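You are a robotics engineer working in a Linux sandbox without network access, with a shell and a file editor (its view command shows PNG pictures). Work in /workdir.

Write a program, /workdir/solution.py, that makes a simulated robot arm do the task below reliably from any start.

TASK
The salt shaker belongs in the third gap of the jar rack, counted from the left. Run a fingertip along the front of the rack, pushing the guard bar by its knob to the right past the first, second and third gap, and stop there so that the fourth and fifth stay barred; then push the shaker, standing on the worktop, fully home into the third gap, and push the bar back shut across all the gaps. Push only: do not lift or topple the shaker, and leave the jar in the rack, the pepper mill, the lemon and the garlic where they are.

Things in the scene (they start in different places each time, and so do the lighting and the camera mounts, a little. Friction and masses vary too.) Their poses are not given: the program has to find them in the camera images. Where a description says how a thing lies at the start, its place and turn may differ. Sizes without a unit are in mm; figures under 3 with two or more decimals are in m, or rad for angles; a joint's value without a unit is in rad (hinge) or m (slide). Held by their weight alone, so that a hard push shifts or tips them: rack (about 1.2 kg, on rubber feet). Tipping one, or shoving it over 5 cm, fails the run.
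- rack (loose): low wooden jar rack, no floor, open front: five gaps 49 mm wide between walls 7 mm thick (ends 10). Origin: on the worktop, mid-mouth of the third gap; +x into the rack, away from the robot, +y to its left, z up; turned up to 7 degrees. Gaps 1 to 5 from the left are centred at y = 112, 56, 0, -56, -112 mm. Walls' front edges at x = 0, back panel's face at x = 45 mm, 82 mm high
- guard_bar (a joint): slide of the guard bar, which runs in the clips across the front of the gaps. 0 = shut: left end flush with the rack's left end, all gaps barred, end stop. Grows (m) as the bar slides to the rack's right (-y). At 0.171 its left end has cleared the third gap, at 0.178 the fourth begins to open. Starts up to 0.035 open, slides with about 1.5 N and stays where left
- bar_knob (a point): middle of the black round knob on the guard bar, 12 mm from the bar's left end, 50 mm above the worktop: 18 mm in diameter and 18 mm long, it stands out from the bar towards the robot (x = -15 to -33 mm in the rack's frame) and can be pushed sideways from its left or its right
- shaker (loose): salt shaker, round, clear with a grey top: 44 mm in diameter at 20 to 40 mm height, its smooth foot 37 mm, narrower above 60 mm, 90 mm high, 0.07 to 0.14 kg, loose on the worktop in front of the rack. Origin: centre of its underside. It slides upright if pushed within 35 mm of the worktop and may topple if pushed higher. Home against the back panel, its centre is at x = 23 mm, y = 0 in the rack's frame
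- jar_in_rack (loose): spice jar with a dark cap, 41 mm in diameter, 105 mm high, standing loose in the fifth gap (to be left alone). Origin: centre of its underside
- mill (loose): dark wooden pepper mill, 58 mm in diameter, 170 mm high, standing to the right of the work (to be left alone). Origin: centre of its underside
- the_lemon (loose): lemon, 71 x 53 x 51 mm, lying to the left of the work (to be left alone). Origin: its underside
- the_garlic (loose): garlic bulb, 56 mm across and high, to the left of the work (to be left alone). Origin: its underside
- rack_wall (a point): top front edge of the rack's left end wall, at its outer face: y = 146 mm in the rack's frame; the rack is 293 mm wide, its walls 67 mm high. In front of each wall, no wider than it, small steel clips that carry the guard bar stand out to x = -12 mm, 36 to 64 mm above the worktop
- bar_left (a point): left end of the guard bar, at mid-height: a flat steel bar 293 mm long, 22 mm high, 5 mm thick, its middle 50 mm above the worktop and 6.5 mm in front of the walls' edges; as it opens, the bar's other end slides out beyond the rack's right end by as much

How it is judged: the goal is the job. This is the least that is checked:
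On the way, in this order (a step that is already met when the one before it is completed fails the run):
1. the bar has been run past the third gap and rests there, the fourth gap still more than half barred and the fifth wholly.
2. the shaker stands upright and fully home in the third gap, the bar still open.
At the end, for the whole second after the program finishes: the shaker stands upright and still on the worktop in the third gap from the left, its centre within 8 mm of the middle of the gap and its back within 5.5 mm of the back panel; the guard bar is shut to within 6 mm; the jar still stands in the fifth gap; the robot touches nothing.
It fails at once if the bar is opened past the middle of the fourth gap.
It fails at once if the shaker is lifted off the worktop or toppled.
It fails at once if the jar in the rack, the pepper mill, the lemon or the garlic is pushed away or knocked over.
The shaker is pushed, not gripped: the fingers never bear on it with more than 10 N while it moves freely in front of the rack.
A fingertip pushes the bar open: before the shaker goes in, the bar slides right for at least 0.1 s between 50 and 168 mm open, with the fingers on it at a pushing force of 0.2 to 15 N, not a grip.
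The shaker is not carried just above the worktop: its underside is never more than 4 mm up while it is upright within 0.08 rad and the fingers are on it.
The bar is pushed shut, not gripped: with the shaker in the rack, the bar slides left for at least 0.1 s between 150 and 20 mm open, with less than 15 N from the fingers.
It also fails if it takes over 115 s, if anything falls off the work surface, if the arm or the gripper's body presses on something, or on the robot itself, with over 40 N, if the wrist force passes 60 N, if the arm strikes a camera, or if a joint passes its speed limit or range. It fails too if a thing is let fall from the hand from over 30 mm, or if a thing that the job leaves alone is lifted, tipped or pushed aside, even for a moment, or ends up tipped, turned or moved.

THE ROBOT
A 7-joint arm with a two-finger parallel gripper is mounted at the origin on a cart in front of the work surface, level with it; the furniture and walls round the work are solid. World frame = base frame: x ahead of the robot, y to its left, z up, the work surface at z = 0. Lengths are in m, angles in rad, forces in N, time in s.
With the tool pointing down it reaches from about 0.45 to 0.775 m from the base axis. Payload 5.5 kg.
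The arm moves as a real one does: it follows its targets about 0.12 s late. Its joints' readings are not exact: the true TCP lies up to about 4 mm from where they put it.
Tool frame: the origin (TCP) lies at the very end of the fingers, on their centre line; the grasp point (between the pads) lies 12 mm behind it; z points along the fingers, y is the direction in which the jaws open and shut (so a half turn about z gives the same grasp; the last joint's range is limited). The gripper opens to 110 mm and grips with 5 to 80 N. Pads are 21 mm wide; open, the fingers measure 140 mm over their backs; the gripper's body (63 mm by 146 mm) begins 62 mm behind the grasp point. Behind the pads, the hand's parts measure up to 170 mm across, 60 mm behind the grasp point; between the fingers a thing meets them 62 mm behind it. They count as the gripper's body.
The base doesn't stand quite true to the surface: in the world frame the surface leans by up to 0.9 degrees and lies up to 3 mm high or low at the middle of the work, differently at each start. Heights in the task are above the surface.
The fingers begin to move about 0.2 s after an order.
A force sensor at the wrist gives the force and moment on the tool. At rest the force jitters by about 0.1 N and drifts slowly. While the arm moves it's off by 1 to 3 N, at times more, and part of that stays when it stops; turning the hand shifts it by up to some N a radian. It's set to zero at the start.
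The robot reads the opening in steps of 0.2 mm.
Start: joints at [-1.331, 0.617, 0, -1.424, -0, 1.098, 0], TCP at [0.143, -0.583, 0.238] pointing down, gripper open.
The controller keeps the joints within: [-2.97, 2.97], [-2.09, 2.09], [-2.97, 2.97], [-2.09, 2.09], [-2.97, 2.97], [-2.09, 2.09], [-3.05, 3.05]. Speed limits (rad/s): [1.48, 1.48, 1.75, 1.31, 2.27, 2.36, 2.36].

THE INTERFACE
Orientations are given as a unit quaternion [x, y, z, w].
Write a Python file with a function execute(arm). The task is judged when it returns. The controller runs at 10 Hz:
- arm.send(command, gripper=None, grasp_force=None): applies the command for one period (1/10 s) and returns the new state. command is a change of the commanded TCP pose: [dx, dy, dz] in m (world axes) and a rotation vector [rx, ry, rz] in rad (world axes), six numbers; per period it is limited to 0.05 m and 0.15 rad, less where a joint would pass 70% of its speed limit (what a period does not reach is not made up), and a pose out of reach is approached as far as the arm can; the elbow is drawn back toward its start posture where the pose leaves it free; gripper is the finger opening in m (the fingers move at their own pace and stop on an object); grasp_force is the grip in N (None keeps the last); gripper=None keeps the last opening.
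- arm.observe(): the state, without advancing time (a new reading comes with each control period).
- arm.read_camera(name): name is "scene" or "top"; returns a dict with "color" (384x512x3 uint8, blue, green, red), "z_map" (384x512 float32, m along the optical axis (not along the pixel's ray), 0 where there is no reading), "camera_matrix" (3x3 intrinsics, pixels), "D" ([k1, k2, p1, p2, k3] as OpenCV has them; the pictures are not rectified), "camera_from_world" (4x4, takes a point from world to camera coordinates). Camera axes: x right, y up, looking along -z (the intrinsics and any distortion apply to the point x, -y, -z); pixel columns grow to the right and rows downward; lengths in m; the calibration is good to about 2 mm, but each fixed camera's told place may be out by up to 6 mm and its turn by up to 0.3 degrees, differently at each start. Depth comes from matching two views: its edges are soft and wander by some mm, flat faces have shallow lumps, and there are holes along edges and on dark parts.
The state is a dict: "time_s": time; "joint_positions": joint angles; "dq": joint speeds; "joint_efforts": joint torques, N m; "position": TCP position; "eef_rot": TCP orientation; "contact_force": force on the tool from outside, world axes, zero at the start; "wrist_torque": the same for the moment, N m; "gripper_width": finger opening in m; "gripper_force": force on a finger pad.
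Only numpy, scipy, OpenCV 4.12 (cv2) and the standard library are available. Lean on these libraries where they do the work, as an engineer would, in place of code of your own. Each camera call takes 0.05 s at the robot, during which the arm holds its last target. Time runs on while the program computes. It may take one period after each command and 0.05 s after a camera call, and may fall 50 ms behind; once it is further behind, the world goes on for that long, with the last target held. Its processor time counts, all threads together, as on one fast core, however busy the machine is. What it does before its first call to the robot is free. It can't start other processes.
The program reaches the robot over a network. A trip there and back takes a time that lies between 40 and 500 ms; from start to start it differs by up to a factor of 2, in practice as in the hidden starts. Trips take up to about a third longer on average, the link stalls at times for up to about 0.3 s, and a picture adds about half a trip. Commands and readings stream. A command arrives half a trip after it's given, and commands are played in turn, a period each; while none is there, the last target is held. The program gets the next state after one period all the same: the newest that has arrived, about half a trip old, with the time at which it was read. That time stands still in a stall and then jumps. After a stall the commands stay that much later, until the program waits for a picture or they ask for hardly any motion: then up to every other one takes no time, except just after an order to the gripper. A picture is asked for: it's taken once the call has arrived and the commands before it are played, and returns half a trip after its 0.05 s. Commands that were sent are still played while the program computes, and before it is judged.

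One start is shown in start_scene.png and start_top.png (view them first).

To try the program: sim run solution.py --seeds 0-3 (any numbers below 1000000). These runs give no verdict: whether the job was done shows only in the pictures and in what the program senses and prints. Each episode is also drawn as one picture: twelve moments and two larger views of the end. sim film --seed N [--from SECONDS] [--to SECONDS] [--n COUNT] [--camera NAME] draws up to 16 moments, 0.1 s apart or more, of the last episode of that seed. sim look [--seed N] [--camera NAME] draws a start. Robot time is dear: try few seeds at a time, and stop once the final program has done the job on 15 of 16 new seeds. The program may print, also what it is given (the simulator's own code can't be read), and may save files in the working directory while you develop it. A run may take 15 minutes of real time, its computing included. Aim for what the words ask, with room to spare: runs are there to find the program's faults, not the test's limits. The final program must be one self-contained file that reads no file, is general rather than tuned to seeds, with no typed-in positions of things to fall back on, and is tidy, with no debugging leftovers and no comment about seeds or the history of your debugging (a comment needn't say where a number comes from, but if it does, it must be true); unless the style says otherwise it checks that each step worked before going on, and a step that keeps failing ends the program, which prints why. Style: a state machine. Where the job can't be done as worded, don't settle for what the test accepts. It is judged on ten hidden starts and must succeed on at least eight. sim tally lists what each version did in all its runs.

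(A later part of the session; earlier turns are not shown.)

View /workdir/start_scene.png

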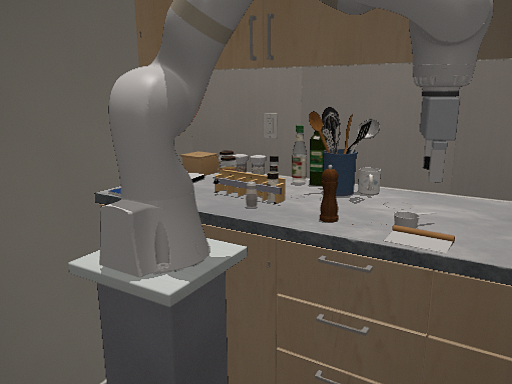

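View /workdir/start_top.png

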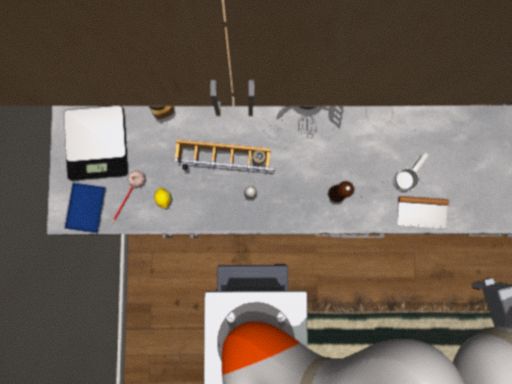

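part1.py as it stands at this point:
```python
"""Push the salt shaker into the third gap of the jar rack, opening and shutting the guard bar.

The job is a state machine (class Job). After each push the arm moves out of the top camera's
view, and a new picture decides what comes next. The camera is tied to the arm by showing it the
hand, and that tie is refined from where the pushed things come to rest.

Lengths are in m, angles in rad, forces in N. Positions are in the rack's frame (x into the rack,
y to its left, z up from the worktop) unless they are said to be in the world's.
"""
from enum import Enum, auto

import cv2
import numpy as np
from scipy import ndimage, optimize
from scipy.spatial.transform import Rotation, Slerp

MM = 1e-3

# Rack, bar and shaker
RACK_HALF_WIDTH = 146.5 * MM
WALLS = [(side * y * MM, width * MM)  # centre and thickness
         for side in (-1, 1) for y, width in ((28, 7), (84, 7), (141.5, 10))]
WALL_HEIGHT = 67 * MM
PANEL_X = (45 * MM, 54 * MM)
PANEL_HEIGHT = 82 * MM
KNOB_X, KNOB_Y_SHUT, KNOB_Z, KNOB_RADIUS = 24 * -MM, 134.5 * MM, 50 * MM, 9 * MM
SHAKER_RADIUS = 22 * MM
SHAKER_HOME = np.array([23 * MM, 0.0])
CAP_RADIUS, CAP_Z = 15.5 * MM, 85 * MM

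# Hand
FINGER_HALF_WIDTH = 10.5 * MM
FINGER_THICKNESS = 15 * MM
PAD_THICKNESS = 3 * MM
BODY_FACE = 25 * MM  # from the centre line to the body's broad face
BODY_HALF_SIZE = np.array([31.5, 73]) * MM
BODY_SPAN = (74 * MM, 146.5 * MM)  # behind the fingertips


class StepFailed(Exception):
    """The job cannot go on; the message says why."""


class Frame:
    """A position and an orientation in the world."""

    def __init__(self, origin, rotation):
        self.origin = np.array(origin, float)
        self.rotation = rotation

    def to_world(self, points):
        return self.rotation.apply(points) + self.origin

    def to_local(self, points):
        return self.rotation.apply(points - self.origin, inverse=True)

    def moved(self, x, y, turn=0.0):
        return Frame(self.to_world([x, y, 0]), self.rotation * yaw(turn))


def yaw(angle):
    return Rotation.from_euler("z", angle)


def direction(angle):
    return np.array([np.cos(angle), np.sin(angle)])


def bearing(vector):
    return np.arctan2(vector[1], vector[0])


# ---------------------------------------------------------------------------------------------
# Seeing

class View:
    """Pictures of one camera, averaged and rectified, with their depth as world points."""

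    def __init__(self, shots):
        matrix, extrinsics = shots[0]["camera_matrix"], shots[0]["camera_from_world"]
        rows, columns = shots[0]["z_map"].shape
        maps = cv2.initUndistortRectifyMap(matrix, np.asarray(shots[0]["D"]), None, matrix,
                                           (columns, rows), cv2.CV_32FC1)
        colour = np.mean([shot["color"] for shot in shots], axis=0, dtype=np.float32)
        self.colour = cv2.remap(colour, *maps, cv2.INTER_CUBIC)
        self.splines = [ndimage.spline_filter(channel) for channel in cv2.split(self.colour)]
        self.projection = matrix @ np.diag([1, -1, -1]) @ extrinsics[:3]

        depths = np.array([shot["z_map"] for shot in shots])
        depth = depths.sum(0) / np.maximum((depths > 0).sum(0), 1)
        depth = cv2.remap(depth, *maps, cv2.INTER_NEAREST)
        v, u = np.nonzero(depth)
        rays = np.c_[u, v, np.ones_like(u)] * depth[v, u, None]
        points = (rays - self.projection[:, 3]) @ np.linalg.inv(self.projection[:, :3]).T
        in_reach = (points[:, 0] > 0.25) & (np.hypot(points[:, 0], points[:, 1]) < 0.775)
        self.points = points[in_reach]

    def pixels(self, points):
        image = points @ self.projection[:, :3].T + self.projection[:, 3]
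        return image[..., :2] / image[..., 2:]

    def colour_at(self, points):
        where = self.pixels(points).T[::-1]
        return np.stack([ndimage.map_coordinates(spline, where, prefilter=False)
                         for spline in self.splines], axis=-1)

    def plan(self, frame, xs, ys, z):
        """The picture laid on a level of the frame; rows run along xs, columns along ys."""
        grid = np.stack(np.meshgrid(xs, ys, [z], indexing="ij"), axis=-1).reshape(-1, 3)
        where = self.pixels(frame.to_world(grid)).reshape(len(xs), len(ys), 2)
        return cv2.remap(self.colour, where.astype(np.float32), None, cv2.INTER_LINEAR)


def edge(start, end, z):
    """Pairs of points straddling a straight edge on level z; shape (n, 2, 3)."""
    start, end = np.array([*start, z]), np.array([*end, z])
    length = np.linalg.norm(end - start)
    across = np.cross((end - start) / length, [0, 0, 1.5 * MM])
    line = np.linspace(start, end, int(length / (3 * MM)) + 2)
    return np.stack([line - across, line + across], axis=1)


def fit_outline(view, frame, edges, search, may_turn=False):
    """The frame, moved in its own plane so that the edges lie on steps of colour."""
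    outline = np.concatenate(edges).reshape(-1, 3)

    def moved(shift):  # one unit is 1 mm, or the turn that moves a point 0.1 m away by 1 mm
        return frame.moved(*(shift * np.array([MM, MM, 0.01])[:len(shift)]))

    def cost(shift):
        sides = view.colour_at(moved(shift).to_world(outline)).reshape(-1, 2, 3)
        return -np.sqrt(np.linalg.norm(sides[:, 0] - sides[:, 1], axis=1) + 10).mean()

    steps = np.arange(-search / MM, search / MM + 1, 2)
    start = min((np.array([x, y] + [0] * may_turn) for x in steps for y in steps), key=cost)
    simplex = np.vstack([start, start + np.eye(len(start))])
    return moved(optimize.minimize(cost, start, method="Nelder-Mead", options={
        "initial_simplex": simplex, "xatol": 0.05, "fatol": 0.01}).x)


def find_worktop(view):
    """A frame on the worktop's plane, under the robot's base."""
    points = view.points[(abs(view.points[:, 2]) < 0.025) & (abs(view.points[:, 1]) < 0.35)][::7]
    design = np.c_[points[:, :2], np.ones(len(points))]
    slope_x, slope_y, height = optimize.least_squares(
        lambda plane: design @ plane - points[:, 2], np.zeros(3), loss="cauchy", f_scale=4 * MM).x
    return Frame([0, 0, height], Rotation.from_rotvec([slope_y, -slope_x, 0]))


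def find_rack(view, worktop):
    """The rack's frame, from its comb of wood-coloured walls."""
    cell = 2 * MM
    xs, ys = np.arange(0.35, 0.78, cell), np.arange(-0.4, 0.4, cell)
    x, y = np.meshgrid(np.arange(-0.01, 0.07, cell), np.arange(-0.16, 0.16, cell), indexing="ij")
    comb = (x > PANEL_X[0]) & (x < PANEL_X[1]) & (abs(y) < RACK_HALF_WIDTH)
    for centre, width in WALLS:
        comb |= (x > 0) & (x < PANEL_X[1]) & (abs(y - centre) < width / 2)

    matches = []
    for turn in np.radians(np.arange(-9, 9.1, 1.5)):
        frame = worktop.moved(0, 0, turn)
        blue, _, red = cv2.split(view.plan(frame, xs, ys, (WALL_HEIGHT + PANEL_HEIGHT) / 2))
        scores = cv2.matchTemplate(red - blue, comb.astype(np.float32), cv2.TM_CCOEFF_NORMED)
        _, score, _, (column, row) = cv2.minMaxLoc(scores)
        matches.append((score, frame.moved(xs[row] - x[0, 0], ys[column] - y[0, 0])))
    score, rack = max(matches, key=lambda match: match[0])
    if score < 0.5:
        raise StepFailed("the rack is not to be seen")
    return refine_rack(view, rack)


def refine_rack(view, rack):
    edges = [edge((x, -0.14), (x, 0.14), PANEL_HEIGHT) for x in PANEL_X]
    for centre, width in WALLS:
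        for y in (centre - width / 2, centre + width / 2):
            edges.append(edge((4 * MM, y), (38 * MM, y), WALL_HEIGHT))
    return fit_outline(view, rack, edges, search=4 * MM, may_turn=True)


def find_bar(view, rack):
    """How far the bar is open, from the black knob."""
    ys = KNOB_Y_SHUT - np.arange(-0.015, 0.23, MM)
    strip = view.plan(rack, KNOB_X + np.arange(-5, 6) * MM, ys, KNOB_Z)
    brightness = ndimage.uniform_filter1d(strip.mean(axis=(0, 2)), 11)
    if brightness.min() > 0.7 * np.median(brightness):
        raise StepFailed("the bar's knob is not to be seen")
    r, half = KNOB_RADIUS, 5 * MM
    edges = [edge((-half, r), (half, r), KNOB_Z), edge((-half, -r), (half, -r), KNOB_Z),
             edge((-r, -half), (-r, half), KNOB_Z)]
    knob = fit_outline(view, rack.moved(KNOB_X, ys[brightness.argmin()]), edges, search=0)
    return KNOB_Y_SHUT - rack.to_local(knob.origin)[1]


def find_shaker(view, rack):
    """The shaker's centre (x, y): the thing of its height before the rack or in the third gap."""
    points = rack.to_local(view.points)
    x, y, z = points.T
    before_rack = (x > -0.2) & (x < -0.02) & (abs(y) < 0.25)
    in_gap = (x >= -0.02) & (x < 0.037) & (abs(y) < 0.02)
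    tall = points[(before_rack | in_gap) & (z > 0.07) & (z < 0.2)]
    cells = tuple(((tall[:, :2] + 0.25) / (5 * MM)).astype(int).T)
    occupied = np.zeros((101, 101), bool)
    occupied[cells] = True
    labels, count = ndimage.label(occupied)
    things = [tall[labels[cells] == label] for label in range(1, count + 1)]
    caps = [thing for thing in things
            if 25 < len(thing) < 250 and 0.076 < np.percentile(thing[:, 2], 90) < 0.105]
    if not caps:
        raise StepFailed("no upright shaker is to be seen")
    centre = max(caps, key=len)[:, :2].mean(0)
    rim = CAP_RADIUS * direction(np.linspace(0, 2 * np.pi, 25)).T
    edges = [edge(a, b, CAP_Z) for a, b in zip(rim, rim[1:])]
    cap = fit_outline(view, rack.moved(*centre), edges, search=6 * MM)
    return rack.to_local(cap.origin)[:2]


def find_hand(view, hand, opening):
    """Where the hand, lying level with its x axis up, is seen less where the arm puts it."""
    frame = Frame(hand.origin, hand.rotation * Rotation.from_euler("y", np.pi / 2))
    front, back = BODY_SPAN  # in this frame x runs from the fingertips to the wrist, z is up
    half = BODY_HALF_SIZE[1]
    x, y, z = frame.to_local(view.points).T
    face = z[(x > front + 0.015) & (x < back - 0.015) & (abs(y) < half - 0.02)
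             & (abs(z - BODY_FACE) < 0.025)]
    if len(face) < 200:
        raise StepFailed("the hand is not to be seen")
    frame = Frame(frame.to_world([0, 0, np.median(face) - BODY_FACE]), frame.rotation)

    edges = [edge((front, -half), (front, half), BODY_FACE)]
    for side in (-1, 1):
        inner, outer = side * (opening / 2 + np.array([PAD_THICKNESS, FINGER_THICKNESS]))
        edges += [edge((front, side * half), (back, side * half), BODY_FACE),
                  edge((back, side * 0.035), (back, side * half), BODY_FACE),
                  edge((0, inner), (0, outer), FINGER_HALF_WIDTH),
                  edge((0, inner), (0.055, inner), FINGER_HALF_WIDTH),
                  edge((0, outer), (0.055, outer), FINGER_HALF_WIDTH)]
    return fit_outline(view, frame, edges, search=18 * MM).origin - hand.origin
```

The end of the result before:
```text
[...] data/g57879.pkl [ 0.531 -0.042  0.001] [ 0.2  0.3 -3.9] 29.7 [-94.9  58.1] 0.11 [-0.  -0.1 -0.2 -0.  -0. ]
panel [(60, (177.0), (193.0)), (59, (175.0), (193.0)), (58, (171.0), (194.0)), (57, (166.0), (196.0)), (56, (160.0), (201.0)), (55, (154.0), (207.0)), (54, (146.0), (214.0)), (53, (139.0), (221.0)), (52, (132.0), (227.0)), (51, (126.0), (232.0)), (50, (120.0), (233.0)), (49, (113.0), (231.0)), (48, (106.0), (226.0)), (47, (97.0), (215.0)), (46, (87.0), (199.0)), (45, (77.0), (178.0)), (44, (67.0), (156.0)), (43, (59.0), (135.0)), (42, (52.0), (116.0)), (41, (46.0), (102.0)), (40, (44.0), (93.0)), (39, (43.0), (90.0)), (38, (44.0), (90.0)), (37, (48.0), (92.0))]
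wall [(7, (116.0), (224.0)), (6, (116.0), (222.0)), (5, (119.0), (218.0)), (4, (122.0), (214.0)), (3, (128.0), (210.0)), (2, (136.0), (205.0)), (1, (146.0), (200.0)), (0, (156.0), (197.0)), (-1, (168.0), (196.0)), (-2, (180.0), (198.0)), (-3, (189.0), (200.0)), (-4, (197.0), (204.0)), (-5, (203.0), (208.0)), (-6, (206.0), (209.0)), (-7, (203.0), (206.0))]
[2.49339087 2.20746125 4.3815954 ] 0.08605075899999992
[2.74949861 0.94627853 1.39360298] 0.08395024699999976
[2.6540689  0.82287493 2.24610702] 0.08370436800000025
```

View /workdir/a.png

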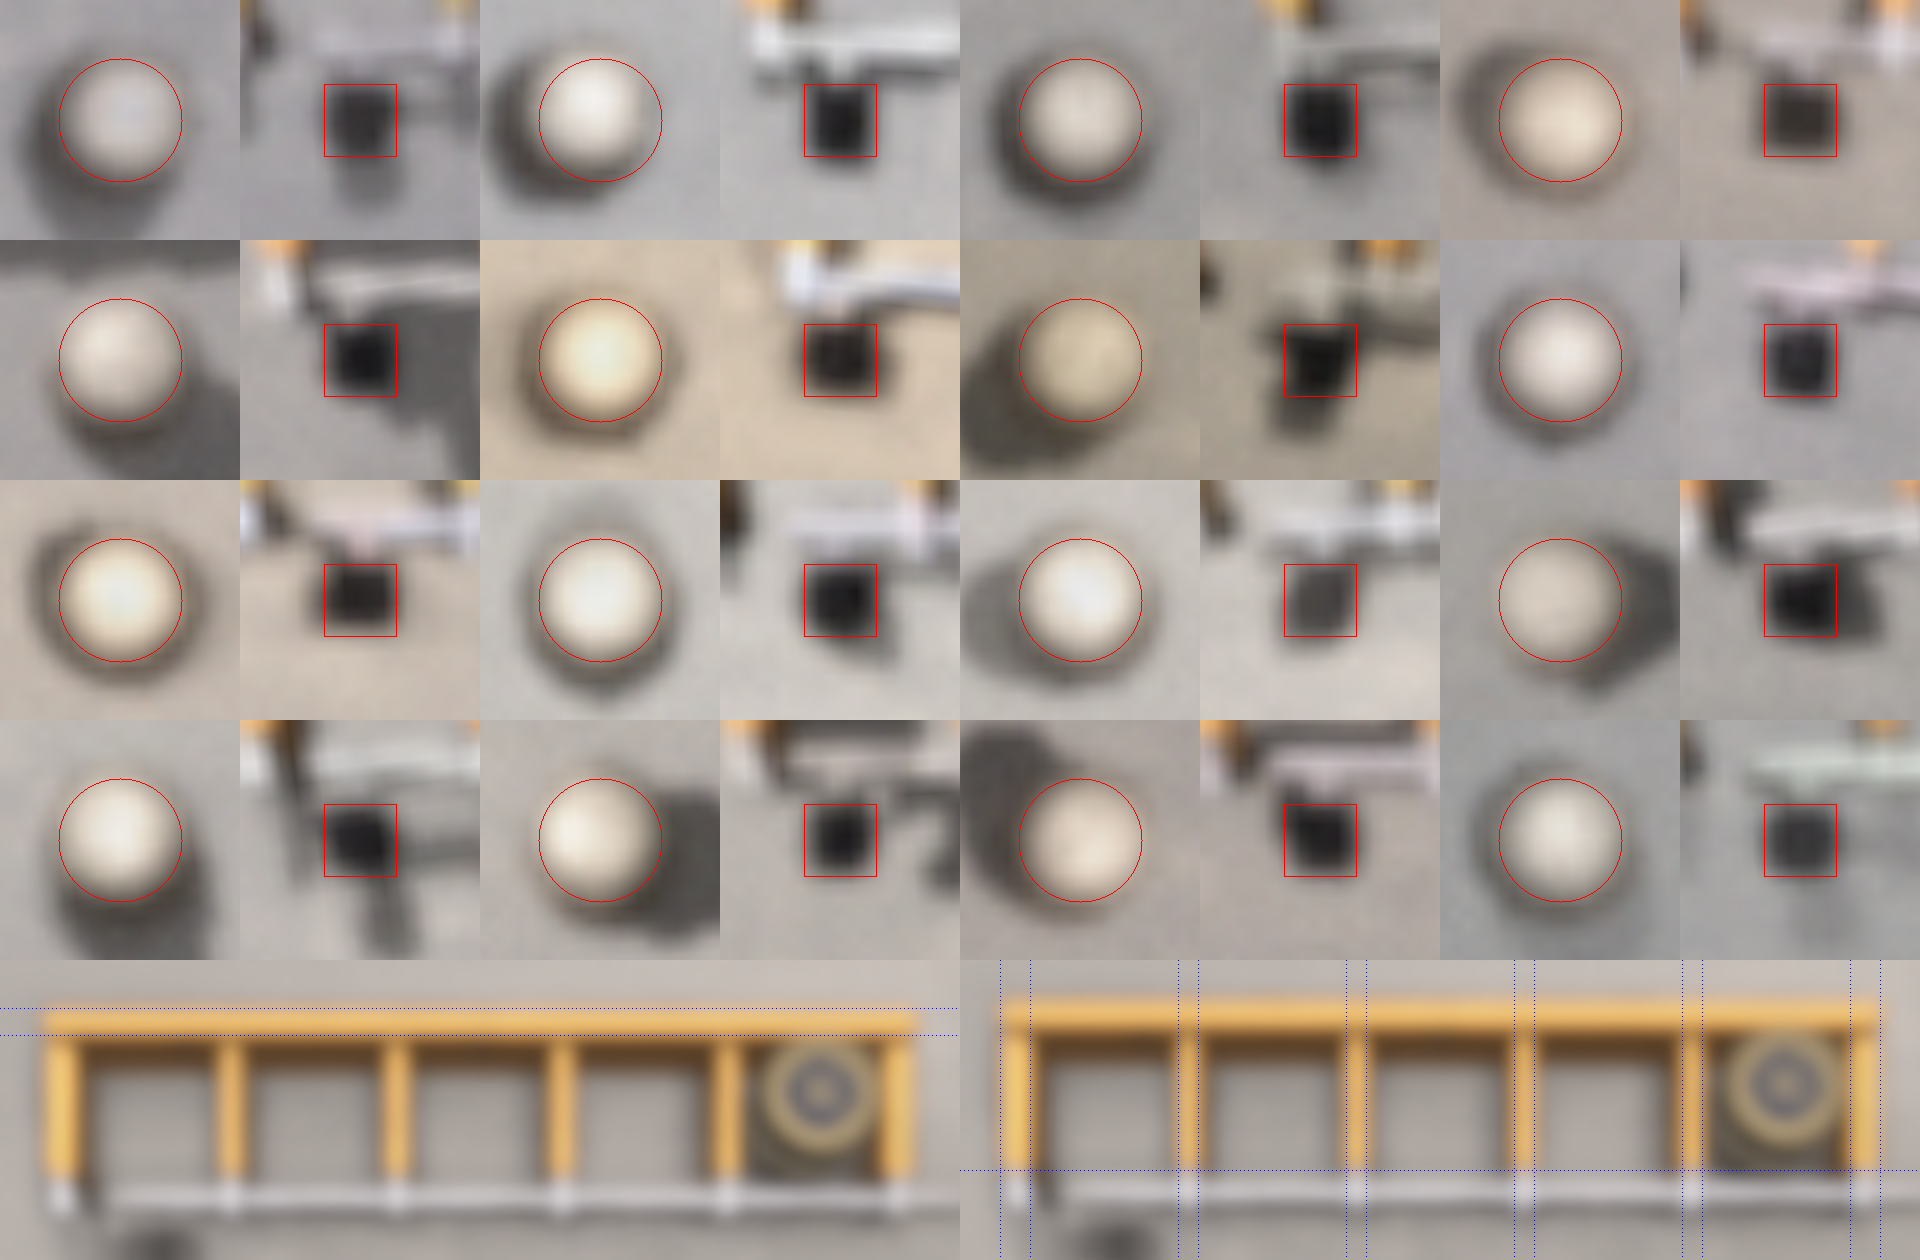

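```bash
cd /workdir; python3 - <<'E'
s=open('part1.py').read()
s=s.replace("(45 * MM, 54 * MM)","(45 * MM, 55 * MM)").replace("24 * -MM","-24 * MM").replace("15.5 * MM, 85","16.5 * MM, 84")
s=s.replace('''def fit_outline(view, frame, edges, search, may_turn=False):
    """The frame, moved in its own plane so that the edges lie on steps of colour."""''','''def any_step(step):
    return np.sqrt(np.linalg.norm(step, axis=1) + 10)


def brighter_on_left(step):
    return np.arcsinh(step.mean(axis=1) / 10)


def fit_outline(view, frame, edges, search, rate=any_step, may_turn=False):
    """The frame, moved in its own plane so that the colour steps across the edges rate best."""''')
s=s.replace("return -np.sqrt(np.linalg.norm(sides[:, 0] - sides[:, 1], axis=1) + 10).mean()","return -rate(sides[:, 0] - sides[:, 1]).mean()")
s=s.replace("edges, search=6 * MM)","edges, search=6 * MM, rate=brighter_on_left)")
s=s.replace("Pairs of points straddling a straight edge on level z","Pairs of points left and right of a straight edge on level z")
s=s.replace('''  # behind the fingertips

''','''  # behind the fingertips
DOWN = Rotation.from_euler("y", np.pi)  # fingers down, jaws along y

# Arm, in the world
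PERIOD = 0.1
SHOULDER_HEIGHT = 0.36
WRIST_TO_TIP = 0.284
WRIST_NEAREST = 0.415  # to the shoulder, with the elbow just short of its limit
WRIST_ENVELOPE = 0.92  # limit on the wrist's x + z: keeps the forearm off the wall cupboards
WAY_IN = (0.42, -0.12, 0.235)  # higher than the pepper mill
SHOW_AT = (0.44, 0.05, 0.17)
SHOW_ROTATION = Rotation.from_euler("ZXZ", [20, -80, 90], degrees=True) * DOWN
OUT_OF_VIEW = (0.32, 0.30, 0.125)

# Pushing
TRAVEL_Z, KNOB_PUSH_Z, SHAKER_PUSH_Z = 115 * MM, 42 * MM, 28 * MM  # of the fingertips
KNOB_PUSH_X = -19 * MM  # of the fingers' face nearest to the rack
STAND_OFF = 6 * MM
BAR_OPEN = 175 * MM
BAR_OPEN_RANGE = (172.5 * MM, 177.5 * MM)
LINE_UP_X = -66 * MM  # shaker and fingers still pass the knob here
WIDE_NOTCH, NARROW_NOTCH = 26 * MM, 8 * MM  # jaw openings; the narrow one fits in a gap
TRAVEL_SPEED, LOWER_SPEED, BAR_SPEED, SHAKER_SPEED, CREEP_SPEED = 0.25, 0.08, 0.06, 0.035, 0.002
TURN_SPEED = 1.1
BLOCKED_FORCE, STOP_FORCE = 7.0, 2.0
MAX_TRIES = 4

''',1)
open('part1.py','w').write(s)
E
cat > part2.py <<'E'


def find_clutter(view, rack, shaker):
    """Points on the things that stand before the rack, other than the shaker."""
    points = rack.to_local(view.points)
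    x, y, z = points.T
    return points[(x < -0.045) & (abs(y) < 0.4) & (z > 0.025) & (z < 0.2)
                  & (np.linalg.norm(points[:, :2] - shaker, axis=1) > 2 * SHAKER_RADIUS)]


# ---------------------------------------------------------------------------------------------
# Planning

def notch_depth(opening):
    """How far the shaker's centre is ahead of the TCP when it rests on both pads' edges."""
    return FINGER_HALF_WIDTH + np.sqrt(SHAKER_RADIUS ** 2 - (opening / 2) ** 2)


def room_behind(shaker, heading, clutter):
    """The distance from the clutter to the hand, set down to push the shaker along heading."""
    tip = shaker - (notch_depth(WIDE_NOTCH) + STAND_OFF) * direction(heading)
    points = Frame([*tip, SHAKER_PUSH_Z], yaw(heading)).to_local(clutter)
    fingers = [FINGER_HALF_WIDTH, WIDE_NOTCH / 2 + FINGER_THICKNESS]
    half_size = np.where(points[:, 2:] > BODY_SPAN[0] - 0.02, BODY_HALF_SIZE, fingers)
    return np.linalg.norm(np.maximum(abs(points[:, :2]) - half_size, 0), axis=1).min(initial=1.0)


def line_up_goal(shaker, clutter):
    """Where to push the shaker next: just before the third gap if the hand has room for that."""
    goals = [np.array([LINE_UP_X - back, y])
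             for y in (0.0, 0.025) for back in np.arange(0, 0.041, 0.008)]
    goals = [goal for goal in goals if np.linalg.norm(goal - shaker) > 6 * MM]
    rooms = [min(room_behind(shaker, bearing(goal - shaker), clutter), 8 * MM) for goal in goals]
    if max(rooms) == 0:
        raise StepFailed("there is no room for the hand behind the shaker")
    return goals[np.argmax(rooms)]


def is_lined_up(shaker):
    return shaker[0] > LINE_UP_X - 6 * MM and abs(shaker[1]) < 6 * MM


def within_reach(pose):
    """The pose, leant about the fingertips just enough to keep the wrist where it may be."""
    wrist = pose.to_world([0, 0, -WRIST_TO_TIP])
    nearest = np.sqrt(WRIST_NEAREST ** 2 - (wrist[2] - SHOULDER_HEIGHT) ** 2)
    outwards = (max(nearest - np.hypot(*wrist[:2]), 0)
                - max(wrist[0] + wrist[2] - WRIST_ENVELOPE, 0))
    axis = np.array([*direction(bearing(wrist) + np.pi / 2), 0])
    return Frame(pose.origin, Rotation.from_rotvec(axis * outwards / WRIST_TO_TIP) * pose.rotation)


# ---------------------------------------------------------------------------------------------
# Moving

class Hand:
    """Straight, force-watched moves of the TCP in the world."""

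    def __init__(self, arm):
        self.arm = arm
        self.state = arm.observe()
        self.target = self.commanded = self.pose
        self.opening = None

    @property
    def pose(self):
        return Frame(self.state["position"], Rotation.from_quat(self.state["eef_rot"]))

    @property
    def force(self):
        return np.asarray(self.state["contact_force"])

    def step(self, target):
        pose = within_reach(target)
        turn = (pose.rotation * self.commanded.rotation.inv()).as_rotvec()
        self.state = self.arm.send(np.r_[pose.origin - self.commanded.origin, turn],
                                   gripper=self.opening, grasp_force=5)
        self.target, self.commanded = target, pose

    def path(self, goal, speed):
        """Poses from the target to the goal, a period apart, eased in and out."""
        start = self.target
        way = goal.origin - start.origin
        duration = max(np.linalg.norm(way) / speed,
                       (goal.rotation * start.rotation.inv()).magnitude() / TURN_SPEED)
        pace = np.convolve(np.ones(int(duration / PERIOD) + 1), np.ones(4))
        turn = Slerp([0, 1], Rotation.concatenate([start.rotation, goal.rotation]))
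        return [Frame(start.origin + part * way, turn(part))
                for part in np.cumsum(pace) / pace.sum()]

    def move(self, goal, speed=TRAVEL_SPEED, max_force=np.inf):
        at_rest = self.force
        for pose in self.path(goal, speed):
            self.step(pose)
            if np.linalg.norm(self.force - at_rest) > max_force:
                raise StepFailed("the hand met something in its way")

    def creep(self, goal):
        """Inch towards the goal until something stops the push; tells whether anything did."""
        way = goal.origin - self.target.origin
        at_rest = self.force
        for pose in self.path(goal, CREEP_SPEED) + [goal] * 5:
            self.step(pose)
            if (at_rest - self.force) @ way / np.linalg.norm(way) > STOP_FORCE:
                return True
        return False

    def settle(self):
        """Wait until the readings show the arm and the fingers at rest on their targets."""
        for _ in range(25):
            self.step(self.target)
            if (np.linalg.norm(self.pose.origin - self.commanded.origin) < 0.6 * MM
                    and np.abs(self.state["dq"]).max() < 0.015
                    and abs(self.state["gripper_width"] - self.opening) < 1.5 * MM):
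                return
        self.commanded = self.pose
        raise StepFailed("the hand did not get where it was sent")


# ---------------------------------------------------------------------------------------------
# The job

class State(Enum):
    SURVEY = auto()
    CALIBRATE = auto()
    OPEN_BAR = auto()
    LINE_UP_SHAKER = auto()
    INSERT_SHAKER = auto()
    SHUT_BAR = auto()
    CHECK = auto()
    DONE = auto()


class Job:
    """Each state's method does its step and returns the next state."""

    def __init__(self, arm):
        self.arm = arm
        self.hand = Hand(arm)
        self.rack = self.bar = self.shaker = self.clutter = None
        self.camera_offset = np.zeros(3)  # where the camera sees the hand less where the arm does
        self.retreat = []  # poses that take the fingers out of the push under way
        self.expected = None  # the aim of the last push, if it can refine camera_offset
        self.trouble = None

    def run(self):
        steps = {State.SURVEY: self.survey, State.CALIBRATE: self.calibrate,
                 State.OPEN_BAR: self.open_bar, State.LINE_UP_SHAKER: self.line_up_shaker,
                 State.INSERT_SHAKER: self.insert_shaker, State.SHUT_BAR: self.shut_bar}
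        tries = dict.fromkeys(steps, 0)
        state = State.SURVEY
        while state is not State.DONE:
            tries[state] += 1
            try:
                following = steps[state]()
            except StepFailed as failure:
                self.report(f"{state.name} failed: {failure}")
                if tries[state] >= MAX_TRIES:
                    self.report(f"giving up, as {state.name} keeps failing")
                    return
            else:
                self.report(f"{state.name} -> {following.name}: bar {self.bar / MM:.1f} mm open, "
                            f"shaker at {np.round(self.shaker / MM, 1)} mm")
                state = following

    def report(self, text):
        print(f"{self.arm.observe()['time_s']:5.1f} s  {text}")

    # States

    def survey(self):
        view = self.view()
        self.rack = find_rack(view, find_worktop(view))
        self.locate(view)
        return State.CALIBRATE

    def calibrate(self):
        """Show the camera the hand, with two openings whose results must agree."""
        offsets = []
        self.hand.opening = 0.06
        self.hand.move(Frame(WAY_IN, yaw(np.pi / 3) * DOWN))
        self.hand.move(Frame(SHOW_AT, SHOW_ROTATION))
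        for opening in (0.06, 0.02):
            self.hand.opening = opening
            self.hand.settle()
            offsets.append(find_hand(self.view(shots=1), self.hand.pose, opening))
        if np.linalg.norm(offsets[0] - offsets[1]) > 3 * MM:
            raise StepFailed("two sightings of the hand disagree")
        self.camera_offset = np.mean(offsets, axis=0)
        self.hand.move(Frame(SHOW_AT, yaw(np.pi / 3) * DOWN))
        return State.OPEN_BAR

    def open_bar(self):
        with self.fingers_down(*self.knob_push(BAR_OPEN)) as push:
            pass
E
python3 - <<'E'
s=open('/workdir/part2.py').read()
s=s[:s.index("    def open_bar(self):")]
s=s.replace("    CHECK = auto()\n","")
a=s.index("        self.retreat = []"); b=s.index("\n    def run(self)")
s=s[:a]+s[b:]
s+='''    def open_bar(self):
        self.push_bar(BAR_OPEN)
        self.refine_offset([0, BAR_OPEN - self.bar])
        if not BAR_OPEN_RANGE[0] <= self.bar <= BAR_OPEN_RANGE[1]:
            raise StepFailed(f"the bar stopped {self.bar / MM:.1f} mm open")
        return State.INSERT_SHAKER if is_lined_up(self.shaker) else State.LINE_UP_SHAKER

    def line_up_shaker(self):
        if not is_lined_up(self.shaker):
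            goal = line_up_goal(self.shaker, self.clutter)
            heading = bearing(goal - self.shaker)
            behind = notch_depth(WIDE_NOTCH) * direction(heading)
            self.push([self.shaker - behind, goal - behind], SHAKER_PUSH_Z, heading, WIDE_NOTCH,
                      SHAKER_SPEED)
            self.refine_offset(self.shaker - goal)
        if not is_lined_up(self.shaker):
            raise StepFailed(f"the shaker at {np.round(self.shaker / MM)} mm is not yet in line")
        return State.INSERT_SHAKER

    def insert_shaker(self):
        if not is_lined_up(self.shaker):
            return State.LINE_UP_SHAKER
        on_axis = [(2 * self.shaker[0] + SHAKER_HOME[0]) / 3, 0]
        route = np.array([self.shaker, on_axis, SHAKER_HOME]) - [notch_depth(NARROW_NOTCH), 0]
        felt = self.push(route, SHAKER_PUSH_Z, 0.0, NARROW_NOTCH, SHAKER_SPEED, to_stop=True)
        short, aside = SHAKER_HOME - self.shaker
        if short > (4 * MM if felt else 1 * MM) or abs(aside) > 6 * MM:
            raise StepFailed(f"the shaker at {np.round(self.shaker / MM)} mm is not home")
        return State.SHUT_BAR

    def shut_bar(self):
        felt = self.push_bar(0.0, to_stop=True)
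        if self.bar > (3 * MM if felt else 1 * MM):
            raise StepFailed(f"the bar is still {self.bar / MM:.1f} mm open")
        return State.DONE

    # Looking

    def view(self, shots=2):
        return View([self.arm.read_camera("top") for _ in range(shots)])

    def locate(self, view):
        self.rack = refine_rack(view, self.rack)
        self.bar = find_bar(view, self.rack)
        self.shaker = find_shaker(view, self.rack)
        self.clutter = find_clutter(view, self.rack, self.shaker)

    def refine_offset(self, miss):
        """A pushed thing that rests a little off its aim shows where the fingers really were."""
        if np.linalg.norm(miss) < 8 * MM:
            self.camera_offset += 0.7 * self.rack.rotation.apply([*miss, 0])

    # Pushing

    def hand_pose(self, place, z, turn):
        return Frame(self.rack.to_world([*place, z]) - self.camera_offset,
                     self.rack.rotation * yaw(turn) * DOWN)

    def push_bar(self, goal, to_stop=False):
        """Push the knob with the shut fingertips until the bar is open by goal.

        Going right the jaws lie along the rack, which leaves most room beside the shaker; going
        left they lie across it, which keeps the gripper's body away from the pepper mill.
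        """
        if to_stop or goal < self.bar:
            heading, turn, half_x, half_y = np.pi / 2, np.pi / 2, FINGER_THICKNESS, FINGER_HALF_WIDTH
        else:
            heading, turn, half_x, half_y = -np.pi / 2, 0.0, FINGER_HALF_WIDTH, FINGER_THICKNESS
        route = np.array([[KNOB_PUSH_X - half_x, KNOB_Y_SHUT - bar] for bar in (self.bar, goal)])
        route -= (KNOB_RADIUS + half_y) * direction(heading)
        return self.push(Push(route, heading, KNOB_PUSH_Z, turn, 0.0, BAR_SPEED, to_stop))
'''
# restructure: pushes are planned by free functions, carried out by Job.carry_out
s=s[:s.index("    def push_bar(self")]+'''    def carry_out(self, push):
        """Make the push, withdraw and look at the result; tells whether a stop was felt."""
        self.look()
        ahead = direction(push.heading)
        start = push.route[0] - STAND_OFF * ahead
        self.hand.opening = push.opening
        self.seen = False
        try:
            self.hand.move(self.hand_pose(start, TRAVEL_Z, push.turn))
            self.hand.settle()
            self.hand.move(self.hand_pose(start, push.z, push.turn), LOWER_SPEED, BLOCKED_FORCE)
            felt = self.slide(push)
        finally:
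            here = self.rack.to_local(self.hand.pose.origin + self.camera_offset)
            clear = here[:2] - STAND_OFF * ahead
            self.hand.move(self.hand_pose(clear, here[2], push.turn))
            self.hand.move(self.hand_pose(clear, TRAVEL_Z, push.turn), RAISE_SPEED)
            self.hand.move(Frame(OUT_OF_VIEW, yaw(push.turn / 2) * DOWN))
        self.look()
        return felt

    def slide(self, push):
        """Run the lowered fingers along the route, feeling for a stop at its end if there is one."""
        *way, end = push.route[1:]
        margin = STOP_MARGIN * direction(push.heading) * push.to_stop
        for place in (*way, end - margin):
            self.hand.move(self.hand_pose(place, push.z, push.turn), push.speed, BLOCKED_FORCE)
        self.hand.settle()
        return push.to_stop and self.hand.creep(self.hand_pose(end + margin, push.z, push.turn))


def execute(arm):
    Job(arm).run()
'''
a=s.index("    def open_bar"); b=s.index("    def refine_offset")
s=s[:a]+'''    def open_bar(self):
        self.look()
        self.carry_out(bar_push(self.bar, BAR_OPEN))
        self.refine_offset([0, BAR_OPEN - self.bar])
        if not BAR_OPEN_RANGE[0] <= self.bar <= BAR_OPEN_RANGE[1]:
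            raise StepFailed(f"the bar stopped {self.bar / MM:.1f} mm open")
        return State.LINE_UP_SHAKER

    def line_up_shaker(self):
        self.look()
        if not is_lined_up(self.shaker):
            goal = line_up_goal(self.shaker, self.clutter)
            self.carry_out(line_up_push(self.shaker, goal))
            self.refine_offset(self.shaker - goal)
        if not is_lined_up(self.shaker):
            raise StepFailed(f"the shaker at {np.round(self.shaker / MM)} mm is not yet lined up")
        return State.INSERT_SHAKER

    def insert_shaker(self):
        self.look()
        if not is_lined_up(self.shaker):
            return State.LINE_UP_SHAKER
        felt = self.carry_out(insert_push(self.shaker))
        short, aside = SHAKER_HOME - self.shaker
        if short > (4 * MM if felt else 1 * MM) or abs(aside) > 6 * MM:
            raise StepFailed(f"the shaker at {np.round(self.shaker / MM)} mm is not home")
        return State.SHUT_BAR

    def shut_bar(self):
        self.look()
        felt = self.carry_out(bar_push(self.bar, 0.0, to_stop=True))
        if self.bar > (3 * MM if felt else 1 * MM):
            raise StepFailed(f"the bar is still {self.bar / MM:.1f} mm open")
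        return State.DONE

    # Looking

    def view(self, shots=2):
        return View([self.arm.read_camera("top") for _ in range(shots)])

    def locate(self, view):
        self.rack = refine_rack(view, self.rack)
        self.bar = find_bar(view, self.rack)
        self.shaker = find_shaker(view, self.rack)
        self.clutter = find_clutter(view, self.rack, self.shaker)
        self.seen = True

    def look(self):
        if not self.seen:
            self.locate(self.view())

'''+s[b:]
s=s.replace('''felt."""
        self.look()
''','''felt."""
''')
s=s.replace('''self.clutter = None
''','''self.clutter = None
        self.seen = False  # whether these were measured after the last push
''')
s=s.replace('''def notch_depth''','''class Push(NamedTuple):
    route: np.ndarray  # of the TCP, from where the fingers meet the thing
    heading: float  # the direction in which they bear on it
    z: float
    turn: float  # of the hand; at 0 the jaws lie along the rack
    opening: float
    speed: float
    to_stop: bool = False  # whether the route ends at a stop that can be felt


def bar_push(bar, goal, to_stop=False):
    """Shut fingertips on the side of the knob.

    Going right the jaws lie along the rack, which leaves most room beside the shaker; going left
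    they lie across it, which keeps the gripper's body away from the pepper mill.
    """
    if to_stop or goal < bar:
        heading, turn, half_x, half_y = np.pi / 2, np.pi / 2, FINGER_THICKNESS, FINGER_HALF_WIDTH
    else:
        heading, turn, half_x, half_y = -np.pi / 2, 0.0, FINGER_HALF_WIDTH, FINGER_THICKNESS
    route = np.array([[KNOB_PUSH_X - half_x, KNOB_Y_SHUT - slide] for slide in (bar, goal)])
    route -= (KNOB_RADIUS + half_y) * direction(heading)
    return Push(route, heading, KNOB_PUSH_Z, turn, 0.0, BAR_SPEED, to_stop)


def line_up_push(shaker, goal):
    """The shaker rides ahead of the parted fingers, whose edges keep it on course."""
    heading = bearing(goal - shaker)
    route = np.array([shaker, goal]) - notch_depth(WIDE_NOTCH) * direction(heading)
    turn = (heading + np.pi / 2) % np.pi - np.pi / 2
    return Push(route, heading, SHAKER_PUSH_Z, turn, WIDE_NOTCH, SHAKER_SPEED)


def insert_push(shaker):
    """The shaker is steered onto the gap's axis before the mouth, then goes straight in."""
    on_axis = [(MOUTH_X, 0.0)] if shaker[0] < MOUTH_X else []
    route = np.array([shaker, *on_axis, SHAKER_HOME]) - [notch_depth(NARROW_NOTCH), 0]
    return Push(route, 0.0, SHAKER_PUSH_Z, 0.0, NARROW_NOTCH, SHAKER_SPEED, to_stop=True)


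def notch_depth''',1)
p=open('/workdir/part1.py').read()
p=p.replace("from enum import Enum, auto\n","from enum import Enum, auto\nfrom typing import NamedTuple\n")
p=p.replace("TRAVEL_SPEED, LOWER_SPEED, BAR_SPEED, SHAKER_SPEED, CREEP_SPEED = 0.25, 0.08, 0.06, 0.035, 0.002\n","TRAVEL_SPEED, RAISE_SPEED, LOWER_SPEED = 0.25, 0.15, 0.08\nBAR_SPEED, SHAKER_SPEED, CREEP_SPEED = 0.05, 0.03, 0.002\n")
p=p.replace("STAND_OFF = 6 * MM\n","STAND_OFF = 6 * MM  # between the fingers and the thing, going down and up\nSTOP_MARGIN = 4 * MM  # a stop is felt for from this far before its place to this far beyond\n")
p=p.replace("WIDE_NOTCH, NARROW","MOUTH_X = -25 * MM  # the shaker is about to pass between the clips here\nWIDE_NOTCH, NARROW",1)
open('/workdir/solution.py','w').write(p+s)
E
cat > mkdev.sh <<'E'
cat solution.py > dev.py
cat >> dev.py <<'F'

import pickle
class Spy:
    def __init__(s,a): s.a=a; s.log=[]; s.pics=[]
    def observe(s): return s.a.observe()
    def send(s,c,**k):
        r=s.a.send(c,**k); s.log.append((c,r)); return r
    def read_camera(s,n):
        r=s.a.read_camera(n); s.pics.append((s.a.observe(),r)); return r
_fh=find_hand
def find_hand(*a):
    r=_fh(*a); print('   hand',(r*1e3).round(1)); return r
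_cr=Hand.creep
def creep(self,goal):
    r=_cr(self,goal); print('   creep',r,'past nominal',round(4-np.linalg.norm(self.pose.origin-goal.origin)*1e3,1)); return r
Hand.creep=creep
_lo=Job.locate
def locate(self,v):
    o=self.rack; _lo(self,v); print('   rack moved',(o.to_local(self.rack.origin)*1e3).round(1)[:2])
Job.locate=locate
def execute(arm):
    s=Spy(arm)
    try: Job(s).run()
    finally:
        tag=int(abs(s.pics[0][1]['camera_from_world'][0][3])*1e6); print('tag',tag)
        pickle.dump((s.log,s.pics),open(f'data/r{tag}.pkl','wb'))
F
E
OMP_NUM_THREADS=1 python3 t1.py | head -16; sh mkdev.sh; sim run dev.py --seeds 0
```

```text
data/g19319.pkl [ 0.497 -0.02   0.009] [ 0.1  0.5 -1.5] 26.8 [-82.8 -87.7] 0.1 [ 0.1 -0.  -0.5  0.2  0.1]
data/g22763.pkl [0.541 0.085 0.004] [-0.3 -0.8  4. ] 10.2 [ -82.  -112.7] 0.09 [-0.  -0.  -0.2 -0.1  0.3]
data/g23549.pkl [0.53  0.006 0.002] [ 0.8 -0.7 -3.6] 1.1 [-81.4  -6.6] 0.09 [ 0.  -0.   0.  -0.1 -0. ]
data/g33481.pkl [0.511 0.01  0.004] [0.5 0.6 1.7] 26.9 [-92.4  51.1] 0.09 [-0.  -0.   0.5 -0.1  0.2]
data/g37650.pkl [ 0.507 -0.065 -0.   ] [-0.3 -0.1 -6.4] 13.6 [-76.5  30.8] 0.09 [-0.   0.  -0.2  0.1 -0.1]
data/g43274.pkl [ 0.524 -0.011  0.006] [-0.   0.3  4. ] 2.1 [-93.4  -3.5] 0.1 [ 0.  -0.   0.1  0.   0.1]
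data/g44424.pkl [ 0.517  0.103 -0.002] [0.1 0.9 6.1] 33.7 [ -85.1 -111.7] 0.09 [-0.   0.  -0.1  0.2 -0.3]
data/g46154.pkl [ 0.52  -0.033 -0.   ] [ 0.1 -0.8  5.3] 34.1 [-89.7  42. ] 0.13 [-0.   0.  -0.   0.1 -0. ]
data/g46957.pkl [ 0.499 -0.027  0.003] [ 0.7 -0.  -3.1] 23.6 [-93.2 118.8] 0.13 [-0.  -0.   0.4  0.1  0.1]
data/g47182.pkl [ 0.536  0.075 -0.003] [-0.1  0.6 -1.6] 30.1 [-95.6 -51.1] 0.12 [ 0.   0.1 -0.2  0.2  0. ]
data/g51412.pkl [0.519 0.082 0.001] [ 0.8 -0.1 -3.2] 29.5 [-92.8 -56.8] 0.12 [ 0.   0.  -0.2 -0.1  0.1]
data/g51669.pkl [ 0.501 -0.011  0.   ] [ 0.6 -0.  -6.8] 21.6 [-85.6 103.5] 0.13 [ 0.  -0.1 -0.5 -0.  -0. ]
data/g52007.pkl [ 0.549  0.048 -0.003] [-0.4  0.4 -5.9] 18.0 [-84.8  21.3] 0.12 [ 0.  -0.  -0.1  0.3  0.1]
data/g55207.pkl [0.57  0.039 0.002] [ 0.8 -0.2 -4.1] 16.1 [-89.    3.6] 0.12 [-0.   0.   0.1 -0.  -0. ]
data/g56952.pkl [0.51  0.02  0.003] [-0.4 -0.4 -1.1] 21.1 [ -87.5 -111.5] 0.12 [-0.  -0.  -0.1  0.  -0. ]
data/g57879.pkl [ 0.531 -0.042  0.001] [ 0.2  0.3 -3.9] 29.7 [-94.5  58.1] 0.11 [-0.  -0.  -0.2  0.  -0.1]
seed 0: ran (27.6 s, 0.15 s of it while the program computed)
  peaks (forces smoothed over 0.04 s; joint_speed as a share of its limit): {'wrist_N': 4.3, 'joint_speed': 0.67}
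  printed:
       rack moved [ 0. -0.]
      0.8 s  SURVEY -> CALIBRATE: bar 21.4 mm open, shaker at [-85.7 103.2] mm
      7.6 s  CALIBRATE failed: the hand did not get where it was sent
     13.7 s  CALIBRATE failed: the hand did not get where it was sent
     19.8 s  CALIBRATE failed: the hand did not get where it was sent
     25.9 s  CALIBRATE failed: the hand did not get where it was sent
     25.9 s  giving up, as CALIBRATE keeps failing
    tag 51669
seed 0 drawn, picture: /workdir/pics/film_18_0.png
1 run
```

```bash
cd /workdir; python3 - <<'E'
import pickle,numpy as np
np.set_printoptions(suppress=True,linewidth=200)
log,_=pickle.load(open('data/r51669.pkl','rb'))
for c,s in log[:62:2]: print(round(s['time_s'],1),s['position'].round(3),s['joint_positions'].round(2),(s['dq']/[1.48,1.48,1.75,1.31,2.27,2.36,2.36]).round(2),round(s['gripper_width'],3))
E
```

```text
0.9 [ 0.143 -0.583  0.238] [-1.33  0.62  0.   -1.42 -0.    1.1  -0.  ] [ 0. -0. -0. -0.  0. -0.  0.] 0.111
1.1 [ 0.143 -0.582  0.238] [-1.33  0.62  0.   -1.43 -0.    1.1  -0.  ] [ 0.01 -0.03  0.02 -0.06 -0.01 -0.01 -0.03] 0.111
1.3 [ 0.151 -0.569  0.237] [-1.32  0.59  0.02 -1.46 -0.01  1.08 -0.04] [ 0.05 -0.14  0.08 -0.26 -0.04 -0.06 -0.16] 0.088
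1.5 [ 0.172 -0.534  0.237] [-1.3   0.54  0.06 -1.56 -0.04  1.05 -0.15] [ 0.08 -0.21  0.15 -0.4  -0.06 -0.08 -0.26] 0.06
1.6 [ 0.193 -0.499  0.237] [-1.28  0.48  0.1  -1.64 -0.06  1.01 -0.26] [ 0.1  -0.19  0.14 -0.36 -0.05 -0.07 -0.25] 0.06
1.9 [ 0.223 -0.45   0.237] [-1.24  0.42  0.16 -1.75 -0.08  0.98 -0.4 ] [ 0.13 -0.17  0.14 -0.31 -0.04 -0.06 -0.25] 0.06
2.1 [ 0.246 -0.41   0.237] [-1.2   0.38  0.21 -1.82 -0.09  0.96 -0.51] [ 0.14 -0.13  0.13 -0.24 -0.03 -0.04 -0.22] 0.06
2.3 [ 0.272 -0.368  0.236] [-1.15  0.34  0.26 -1.88 -0.11  0.94 -0.62] [ 0.17 -0.11  0.15 -0.21 -0.03 -0.03 -0.22] 0.06
2.5 [ 0.296 -0.327  0.236] [-1.11  0.31  0.32 -1.92 -0.12  0.93 -0.71] [ 0.17 -0.08  0.18 -0.15 -0.03 -0.02 -0.2 ] 0.06
2.7 [ 0.322 -0.284  0.236] [-1.05  0.29  0.38 -1.96 -0.13  0.92 -0.81] [ 0.24 -0.05  0.13 -0.09 -0.02 -0.01 -0.2 ] 0.06
2.9 [ 0.345 -0.247  0.236] [-0.98  0.28  0.42 -1.97 -0.14  0.91 -0.89] [ 0.25 -0.01  0.13 -0.04 -0.03 -0.   -0.19] 0.06
3.1 [ 0.371 -0.203  0.235] [-0.9   0.29  0.47 -1.98 -0.16  0.91 -0.98] [ 0.28  0.03  0.11  0.02 -0.04  0.01 -0.18] 0.06
3.3 [ 0.397 -0.159  0.235] [-0.81  0.3   0.5  -1.96 -0.18  0.92 -1.06] [ 0.28  0.02  0.08  0.   -0.04 -0.05 -0.17] 0.06
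3.5 [ 0.415 -0.129  0.235] [-0.75  0.29  0.52 -1.98 -0.19  0.87 -1.13] [ 0.17 -0.04 -0.01 -0.06  0.   -0.09 -0.1 ] 0.06
3.7 [ 0.42  -0.118  0.234] [-0.69  0.28  0.49 -1.99 -0.21  0.84 -1.13] [ 0.31 -0.02 -0.11 -0.05 -0.15 -0.02  0.14] 0.06
3.9 [ 0.421 -0.106  0.229] [-0.56  0.28  0.45 -2.   -0.33  0.85 -1.01] [ 0.6   0.09 -0.11 -0.01 -0.42  0.1   0.39] 0.06
4.1 [ 0.423 -0.084  0.221] [-0.36  0.33  0.43 -2.   -0.55  0.93 -0.8 ] [ 0.66  0.19 -0.06 -0.01 -0.5   0.19  0.46] 0.06
4.3 [ 0.426 -0.061  0.212] [-0.17  0.4   0.41 -2.01 -0.78  1.03 -0.58] [ 0.61  0.27 -0.05 -0.02 -0.42  0.24  0.4 ] 0.06
4.5 [ 0.429 -0.039  0.203] [ 0.    0.49  0.39 -2.01 -0.94  1.15 -0.42] [ 0.56  0.35 -0.05  0.04 -0.32  0.29  0.29] 0.06
4.7 [ 0.432 -0.017  0.195] [ 0.17  0.6   0.35 -1.99 -1.06  1.29 -0.31] [ 0.6   0.39 -0.18  0.1  -0.2   0.27  0.16] 0.06
4.9 [0.435 0.007 0.186] [ 0.35  0.73  0.28 -1.96 -1.13  1.41 -0.26] [ 0.55  0.42 -0.21  0.14 -0.13  0.24  0.07] 0.06
5.1 [0.438 0.029 0.177] [ 0.5   0.85  0.2  -1.92 -1.18  1.52 -0.24] [ 0.42  0.39 -0.17  0.15 -0.09  0.2   0.01] 0.06
5.3 [0.439 0.045 0.171] [ 0.6   0.94  0.15 -1.88 -1.21  1.58 -0.24] [ 0.27  0.18 -0.17  0.08 -0.01  0.05 -0.03] 0.06
5.5 [0.44 0.05 0.17] [ 0.65  0.96  0.11 -1.87 -1.2   1.59 -0.25] [ 0.08  0.01 -0.08  0.01  0.02 -0.02 -0.01] 0.06
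5.7 [0.44 0.05 0.17] [ 0.67  0.96  0.08 -1.87 -1.19  1.57 -0.26] [ 0.08 -0.   -0.09  0.    0.03 -0.04 -0.02] 0.06
5.9 [0.44 0.05 0.17] [ 0.7   0.96  0.04 -1.87 -1.17  1.55 -0.27] [ 0.11 -0.   -0.12  0.    0.04 -0.06 -0.02] 0.06
6.1 [0.44 0.05 0.17] [ 0.73  0.96  0.   -1.87 -1.15  1.52 -0.28] [ 0.11 -0.   -0.11 -0.    0.04 -0.05 -0.02] 0.06
6.3 [0.44 0.05 0.17] [ 0.76  0.96 -0.03 -1.87 -1.14  1.5  -0.29] [ 0.05  0.   -0.05 -0.    0.02 -0.03 -0.01] 0.06
6.5 [0.44 0.05 0.17] [ 0.78  0.96 -0.05 -1.87 -1.13  1.49 -0.3 ] [ 0.07  0.   -0.07  0.    0.03 -0.03 -0.02] 0.06
6.7 [0.44 0.05 0.17] [ 0.8   0.96 -0.07 -1.87 -1.11  1.47 -0.31] [ 0.08  0.   -0.09  0.    0.04 -0.04 -0.02] 0.06
6.9 [0.44 0.05 0.17] [ 0.82  0.96 -0.1  -1.87 -1.1   1.45 -0.31] [ 0.06  0.   -0.06  0.    0.03 -0.03 -0.02] 0.06
```

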